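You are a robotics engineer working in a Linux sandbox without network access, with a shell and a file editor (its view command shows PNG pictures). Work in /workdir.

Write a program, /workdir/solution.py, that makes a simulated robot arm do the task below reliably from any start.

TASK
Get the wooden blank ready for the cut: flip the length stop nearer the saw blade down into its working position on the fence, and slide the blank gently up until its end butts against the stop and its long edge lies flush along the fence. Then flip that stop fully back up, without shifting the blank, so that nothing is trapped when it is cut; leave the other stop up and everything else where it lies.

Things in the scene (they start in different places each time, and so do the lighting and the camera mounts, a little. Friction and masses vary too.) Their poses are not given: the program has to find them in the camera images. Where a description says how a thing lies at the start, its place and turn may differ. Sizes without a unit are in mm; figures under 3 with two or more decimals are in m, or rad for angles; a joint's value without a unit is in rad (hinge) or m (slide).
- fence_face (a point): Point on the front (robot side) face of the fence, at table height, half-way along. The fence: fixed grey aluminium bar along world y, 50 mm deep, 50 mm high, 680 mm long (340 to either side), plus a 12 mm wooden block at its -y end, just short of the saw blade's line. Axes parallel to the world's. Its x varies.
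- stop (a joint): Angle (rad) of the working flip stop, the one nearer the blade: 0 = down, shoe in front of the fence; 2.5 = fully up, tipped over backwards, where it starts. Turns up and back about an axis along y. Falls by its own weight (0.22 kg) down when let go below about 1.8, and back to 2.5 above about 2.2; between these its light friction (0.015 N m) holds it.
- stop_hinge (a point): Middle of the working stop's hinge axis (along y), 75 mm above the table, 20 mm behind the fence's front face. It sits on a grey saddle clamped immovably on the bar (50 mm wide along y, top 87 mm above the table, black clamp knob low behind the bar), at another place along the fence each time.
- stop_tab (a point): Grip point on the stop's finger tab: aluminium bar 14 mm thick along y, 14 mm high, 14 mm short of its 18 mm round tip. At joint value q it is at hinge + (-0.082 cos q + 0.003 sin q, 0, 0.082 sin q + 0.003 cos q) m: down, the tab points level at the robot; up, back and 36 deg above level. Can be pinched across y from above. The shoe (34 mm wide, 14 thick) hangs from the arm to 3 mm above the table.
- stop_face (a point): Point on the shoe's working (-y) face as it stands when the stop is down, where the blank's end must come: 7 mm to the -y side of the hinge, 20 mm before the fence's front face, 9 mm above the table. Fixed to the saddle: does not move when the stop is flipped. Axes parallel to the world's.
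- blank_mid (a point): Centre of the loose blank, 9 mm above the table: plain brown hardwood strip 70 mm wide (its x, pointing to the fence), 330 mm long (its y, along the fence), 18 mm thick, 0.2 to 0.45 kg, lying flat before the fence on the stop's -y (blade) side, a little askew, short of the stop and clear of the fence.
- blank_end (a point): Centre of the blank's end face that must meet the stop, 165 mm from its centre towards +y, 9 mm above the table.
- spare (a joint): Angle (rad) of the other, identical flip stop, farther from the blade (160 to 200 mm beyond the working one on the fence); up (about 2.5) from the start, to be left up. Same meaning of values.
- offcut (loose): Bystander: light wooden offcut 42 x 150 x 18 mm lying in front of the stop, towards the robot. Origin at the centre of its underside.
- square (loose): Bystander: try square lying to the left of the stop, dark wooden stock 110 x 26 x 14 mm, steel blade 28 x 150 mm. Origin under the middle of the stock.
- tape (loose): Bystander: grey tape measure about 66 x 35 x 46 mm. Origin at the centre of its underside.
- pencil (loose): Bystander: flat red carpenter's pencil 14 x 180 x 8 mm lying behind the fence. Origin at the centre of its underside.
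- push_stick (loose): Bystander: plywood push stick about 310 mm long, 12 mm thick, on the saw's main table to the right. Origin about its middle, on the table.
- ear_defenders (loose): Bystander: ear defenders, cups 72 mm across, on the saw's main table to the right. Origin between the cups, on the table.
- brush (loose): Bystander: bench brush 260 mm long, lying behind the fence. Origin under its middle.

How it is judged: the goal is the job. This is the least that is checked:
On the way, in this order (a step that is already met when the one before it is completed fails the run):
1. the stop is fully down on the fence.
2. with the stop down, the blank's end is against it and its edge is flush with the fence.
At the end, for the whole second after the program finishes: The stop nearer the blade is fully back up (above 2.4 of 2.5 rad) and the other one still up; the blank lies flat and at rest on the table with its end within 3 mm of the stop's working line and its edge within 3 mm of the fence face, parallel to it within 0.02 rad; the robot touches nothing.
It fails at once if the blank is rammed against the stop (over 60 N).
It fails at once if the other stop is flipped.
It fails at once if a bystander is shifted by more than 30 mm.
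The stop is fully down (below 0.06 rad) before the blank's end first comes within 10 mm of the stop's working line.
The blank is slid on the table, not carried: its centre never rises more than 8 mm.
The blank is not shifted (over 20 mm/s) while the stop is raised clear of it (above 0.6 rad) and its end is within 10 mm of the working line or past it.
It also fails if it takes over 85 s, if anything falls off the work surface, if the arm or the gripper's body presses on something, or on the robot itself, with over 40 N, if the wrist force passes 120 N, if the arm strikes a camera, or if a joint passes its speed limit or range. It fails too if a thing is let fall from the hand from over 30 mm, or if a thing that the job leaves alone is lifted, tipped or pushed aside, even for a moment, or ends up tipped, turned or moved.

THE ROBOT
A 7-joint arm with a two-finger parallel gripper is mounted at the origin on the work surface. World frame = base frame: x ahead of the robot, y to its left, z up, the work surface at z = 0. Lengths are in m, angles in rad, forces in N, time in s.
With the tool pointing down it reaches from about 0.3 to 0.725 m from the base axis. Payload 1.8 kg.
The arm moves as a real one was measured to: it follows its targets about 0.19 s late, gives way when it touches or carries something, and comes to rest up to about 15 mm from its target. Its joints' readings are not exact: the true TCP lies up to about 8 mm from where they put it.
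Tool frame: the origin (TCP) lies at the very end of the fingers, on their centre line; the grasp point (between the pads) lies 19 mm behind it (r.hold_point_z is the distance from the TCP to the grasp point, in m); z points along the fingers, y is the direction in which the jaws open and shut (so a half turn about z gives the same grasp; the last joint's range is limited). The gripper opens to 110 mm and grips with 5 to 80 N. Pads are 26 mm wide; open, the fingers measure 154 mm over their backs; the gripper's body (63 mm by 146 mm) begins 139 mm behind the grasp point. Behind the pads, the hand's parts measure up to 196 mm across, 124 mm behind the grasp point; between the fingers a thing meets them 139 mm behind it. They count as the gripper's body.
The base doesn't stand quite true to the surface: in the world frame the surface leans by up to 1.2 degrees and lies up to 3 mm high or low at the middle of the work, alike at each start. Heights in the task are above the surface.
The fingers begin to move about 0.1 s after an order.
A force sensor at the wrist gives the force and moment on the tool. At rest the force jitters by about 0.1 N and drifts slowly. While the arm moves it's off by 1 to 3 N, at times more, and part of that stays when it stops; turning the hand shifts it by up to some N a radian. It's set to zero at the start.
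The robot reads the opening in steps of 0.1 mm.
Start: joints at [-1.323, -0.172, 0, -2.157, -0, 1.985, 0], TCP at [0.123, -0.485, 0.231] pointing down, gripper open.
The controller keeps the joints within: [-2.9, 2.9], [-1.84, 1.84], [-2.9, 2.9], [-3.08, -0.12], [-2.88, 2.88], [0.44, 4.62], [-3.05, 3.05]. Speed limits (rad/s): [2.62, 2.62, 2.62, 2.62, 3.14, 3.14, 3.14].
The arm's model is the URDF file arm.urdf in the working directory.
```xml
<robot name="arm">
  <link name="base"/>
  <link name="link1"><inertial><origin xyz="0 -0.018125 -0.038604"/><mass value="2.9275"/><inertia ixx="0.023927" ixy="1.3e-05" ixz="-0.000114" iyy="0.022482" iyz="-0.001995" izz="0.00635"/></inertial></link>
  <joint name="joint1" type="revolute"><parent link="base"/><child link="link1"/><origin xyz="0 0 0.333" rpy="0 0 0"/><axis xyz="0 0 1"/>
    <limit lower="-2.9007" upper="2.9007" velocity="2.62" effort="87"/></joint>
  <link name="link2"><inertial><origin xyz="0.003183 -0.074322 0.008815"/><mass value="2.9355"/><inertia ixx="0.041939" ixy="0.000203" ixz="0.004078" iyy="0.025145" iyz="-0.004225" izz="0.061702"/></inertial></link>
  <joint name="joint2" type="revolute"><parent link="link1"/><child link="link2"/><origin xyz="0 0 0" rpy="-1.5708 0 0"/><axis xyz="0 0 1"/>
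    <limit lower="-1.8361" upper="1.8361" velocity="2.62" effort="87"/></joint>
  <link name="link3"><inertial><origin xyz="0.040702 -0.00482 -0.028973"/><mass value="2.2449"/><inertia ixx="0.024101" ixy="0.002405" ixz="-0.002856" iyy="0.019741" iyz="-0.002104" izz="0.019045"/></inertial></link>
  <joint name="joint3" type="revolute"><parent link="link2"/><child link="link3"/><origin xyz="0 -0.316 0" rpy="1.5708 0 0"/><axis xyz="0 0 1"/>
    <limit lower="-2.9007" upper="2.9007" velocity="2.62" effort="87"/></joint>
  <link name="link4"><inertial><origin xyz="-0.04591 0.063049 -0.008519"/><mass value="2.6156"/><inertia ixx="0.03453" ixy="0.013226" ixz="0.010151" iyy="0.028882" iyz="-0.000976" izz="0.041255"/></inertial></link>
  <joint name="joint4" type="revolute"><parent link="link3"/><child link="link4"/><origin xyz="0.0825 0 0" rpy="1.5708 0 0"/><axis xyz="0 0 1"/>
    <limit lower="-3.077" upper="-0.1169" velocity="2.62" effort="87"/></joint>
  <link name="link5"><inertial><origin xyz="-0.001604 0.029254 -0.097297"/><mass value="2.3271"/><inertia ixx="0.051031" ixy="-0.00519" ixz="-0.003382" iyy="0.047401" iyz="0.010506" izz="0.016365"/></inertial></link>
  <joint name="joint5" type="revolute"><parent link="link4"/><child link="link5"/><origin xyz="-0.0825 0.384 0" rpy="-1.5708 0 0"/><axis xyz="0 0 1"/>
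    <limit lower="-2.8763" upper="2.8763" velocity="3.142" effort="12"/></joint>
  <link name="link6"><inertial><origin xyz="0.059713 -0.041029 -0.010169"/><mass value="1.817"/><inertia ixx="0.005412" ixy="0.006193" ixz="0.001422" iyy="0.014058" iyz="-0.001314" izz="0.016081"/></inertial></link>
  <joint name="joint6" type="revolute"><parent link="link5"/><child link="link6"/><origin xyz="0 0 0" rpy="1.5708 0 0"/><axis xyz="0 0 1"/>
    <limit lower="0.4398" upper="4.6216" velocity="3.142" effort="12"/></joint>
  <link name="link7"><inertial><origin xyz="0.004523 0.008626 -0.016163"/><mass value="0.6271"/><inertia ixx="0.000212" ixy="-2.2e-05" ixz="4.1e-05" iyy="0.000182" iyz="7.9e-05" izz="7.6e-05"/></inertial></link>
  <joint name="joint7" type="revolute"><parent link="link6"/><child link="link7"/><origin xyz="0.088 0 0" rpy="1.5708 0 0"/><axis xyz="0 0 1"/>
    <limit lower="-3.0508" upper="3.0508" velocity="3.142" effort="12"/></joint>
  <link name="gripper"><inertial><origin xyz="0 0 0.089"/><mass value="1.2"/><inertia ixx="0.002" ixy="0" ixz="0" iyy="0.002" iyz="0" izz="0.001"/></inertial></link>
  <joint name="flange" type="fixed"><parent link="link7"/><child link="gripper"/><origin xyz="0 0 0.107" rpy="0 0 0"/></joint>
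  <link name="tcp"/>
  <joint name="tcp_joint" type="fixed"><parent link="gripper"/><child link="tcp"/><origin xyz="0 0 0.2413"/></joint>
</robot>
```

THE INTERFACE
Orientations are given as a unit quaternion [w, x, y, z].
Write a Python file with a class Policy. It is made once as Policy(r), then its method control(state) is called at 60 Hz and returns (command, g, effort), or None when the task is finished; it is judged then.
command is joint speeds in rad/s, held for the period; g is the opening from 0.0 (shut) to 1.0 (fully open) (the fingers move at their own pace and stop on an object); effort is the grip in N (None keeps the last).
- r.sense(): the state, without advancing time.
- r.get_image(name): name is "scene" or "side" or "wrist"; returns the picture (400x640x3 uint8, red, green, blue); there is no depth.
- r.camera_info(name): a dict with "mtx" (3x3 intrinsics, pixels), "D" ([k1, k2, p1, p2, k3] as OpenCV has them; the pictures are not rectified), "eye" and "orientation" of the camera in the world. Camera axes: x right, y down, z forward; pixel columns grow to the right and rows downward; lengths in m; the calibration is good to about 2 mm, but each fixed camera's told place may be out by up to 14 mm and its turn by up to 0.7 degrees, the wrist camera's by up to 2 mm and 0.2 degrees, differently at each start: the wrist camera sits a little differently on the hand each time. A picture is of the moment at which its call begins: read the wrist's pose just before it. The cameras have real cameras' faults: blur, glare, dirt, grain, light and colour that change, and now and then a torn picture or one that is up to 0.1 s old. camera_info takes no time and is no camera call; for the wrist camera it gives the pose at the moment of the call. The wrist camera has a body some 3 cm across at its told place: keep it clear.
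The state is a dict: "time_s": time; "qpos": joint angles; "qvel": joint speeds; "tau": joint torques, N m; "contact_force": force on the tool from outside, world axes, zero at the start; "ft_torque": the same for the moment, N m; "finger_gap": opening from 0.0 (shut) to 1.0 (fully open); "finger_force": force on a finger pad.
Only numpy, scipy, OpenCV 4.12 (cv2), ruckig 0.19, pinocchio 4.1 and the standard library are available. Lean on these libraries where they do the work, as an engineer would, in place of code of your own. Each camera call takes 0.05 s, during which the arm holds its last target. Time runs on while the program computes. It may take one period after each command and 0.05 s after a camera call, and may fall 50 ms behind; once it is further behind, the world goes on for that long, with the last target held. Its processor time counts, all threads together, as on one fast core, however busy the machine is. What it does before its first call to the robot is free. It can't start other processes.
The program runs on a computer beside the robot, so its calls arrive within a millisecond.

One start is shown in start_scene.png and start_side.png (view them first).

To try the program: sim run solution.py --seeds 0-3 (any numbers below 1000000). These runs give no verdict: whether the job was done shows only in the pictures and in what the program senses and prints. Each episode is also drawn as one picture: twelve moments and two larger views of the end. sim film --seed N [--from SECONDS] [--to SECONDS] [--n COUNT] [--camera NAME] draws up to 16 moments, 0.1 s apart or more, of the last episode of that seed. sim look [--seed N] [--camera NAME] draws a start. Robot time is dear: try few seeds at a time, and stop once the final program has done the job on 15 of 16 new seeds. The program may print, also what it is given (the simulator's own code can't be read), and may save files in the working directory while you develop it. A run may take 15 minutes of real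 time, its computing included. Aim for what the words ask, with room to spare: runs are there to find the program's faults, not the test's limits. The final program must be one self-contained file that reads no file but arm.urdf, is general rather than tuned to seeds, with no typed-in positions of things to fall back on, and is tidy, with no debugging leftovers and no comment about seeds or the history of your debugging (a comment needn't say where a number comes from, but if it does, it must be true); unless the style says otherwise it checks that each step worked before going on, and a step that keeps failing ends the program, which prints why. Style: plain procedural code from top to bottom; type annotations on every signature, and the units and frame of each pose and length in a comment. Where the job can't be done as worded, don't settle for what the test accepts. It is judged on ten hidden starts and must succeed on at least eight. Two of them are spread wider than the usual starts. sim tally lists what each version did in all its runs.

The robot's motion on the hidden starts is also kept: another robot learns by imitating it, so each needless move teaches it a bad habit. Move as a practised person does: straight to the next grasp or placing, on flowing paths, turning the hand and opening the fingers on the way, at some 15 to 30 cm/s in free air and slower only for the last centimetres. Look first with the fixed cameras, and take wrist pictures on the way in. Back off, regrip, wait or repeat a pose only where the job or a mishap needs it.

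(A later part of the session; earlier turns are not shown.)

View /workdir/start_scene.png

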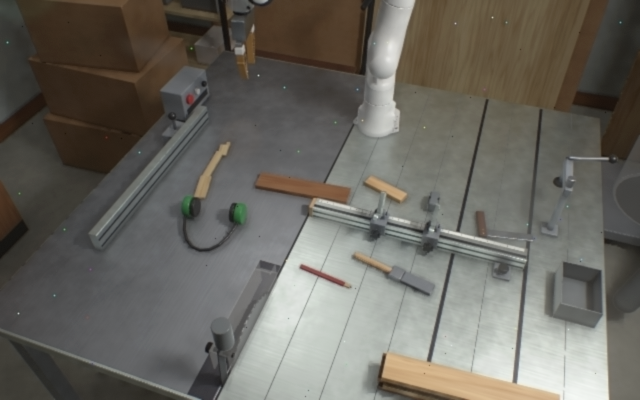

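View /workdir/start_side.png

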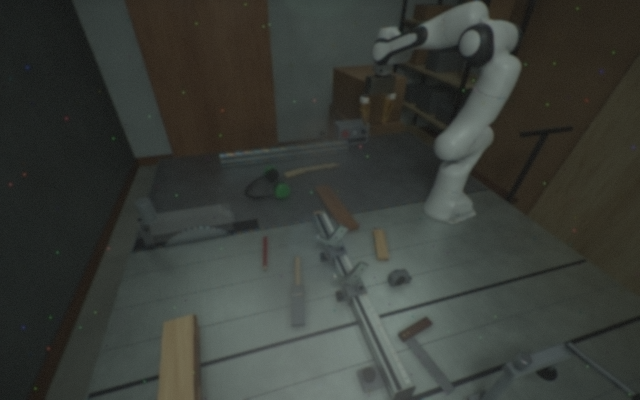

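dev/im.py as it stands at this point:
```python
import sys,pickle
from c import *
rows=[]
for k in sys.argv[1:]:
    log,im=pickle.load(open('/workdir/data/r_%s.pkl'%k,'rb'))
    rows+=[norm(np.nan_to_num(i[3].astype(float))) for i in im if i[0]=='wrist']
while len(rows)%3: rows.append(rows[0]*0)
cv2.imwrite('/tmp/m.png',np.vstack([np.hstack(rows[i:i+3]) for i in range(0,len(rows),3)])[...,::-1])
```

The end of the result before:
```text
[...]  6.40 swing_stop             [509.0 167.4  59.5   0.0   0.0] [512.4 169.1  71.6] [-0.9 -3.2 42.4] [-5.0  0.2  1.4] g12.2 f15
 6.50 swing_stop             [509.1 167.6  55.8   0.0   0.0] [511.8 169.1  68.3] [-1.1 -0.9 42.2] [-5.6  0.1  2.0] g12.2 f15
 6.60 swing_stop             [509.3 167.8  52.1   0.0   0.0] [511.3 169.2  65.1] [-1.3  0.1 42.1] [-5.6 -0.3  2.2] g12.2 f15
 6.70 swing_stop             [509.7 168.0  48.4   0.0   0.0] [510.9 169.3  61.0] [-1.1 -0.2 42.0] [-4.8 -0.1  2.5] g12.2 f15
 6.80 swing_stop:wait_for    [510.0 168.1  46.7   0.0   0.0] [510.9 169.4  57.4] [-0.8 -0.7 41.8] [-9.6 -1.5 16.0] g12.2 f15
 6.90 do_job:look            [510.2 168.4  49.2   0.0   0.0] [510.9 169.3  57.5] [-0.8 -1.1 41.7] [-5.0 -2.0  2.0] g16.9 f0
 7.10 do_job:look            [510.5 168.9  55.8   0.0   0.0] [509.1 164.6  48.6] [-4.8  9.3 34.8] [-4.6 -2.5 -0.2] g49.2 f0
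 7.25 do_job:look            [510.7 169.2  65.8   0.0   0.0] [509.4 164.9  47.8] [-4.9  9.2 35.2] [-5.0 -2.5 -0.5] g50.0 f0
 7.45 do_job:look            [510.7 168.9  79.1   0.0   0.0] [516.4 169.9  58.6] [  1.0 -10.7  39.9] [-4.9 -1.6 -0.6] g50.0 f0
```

```bash
cd /workdir/dev; python3 im.py 16267
```

View /tmp/m.png

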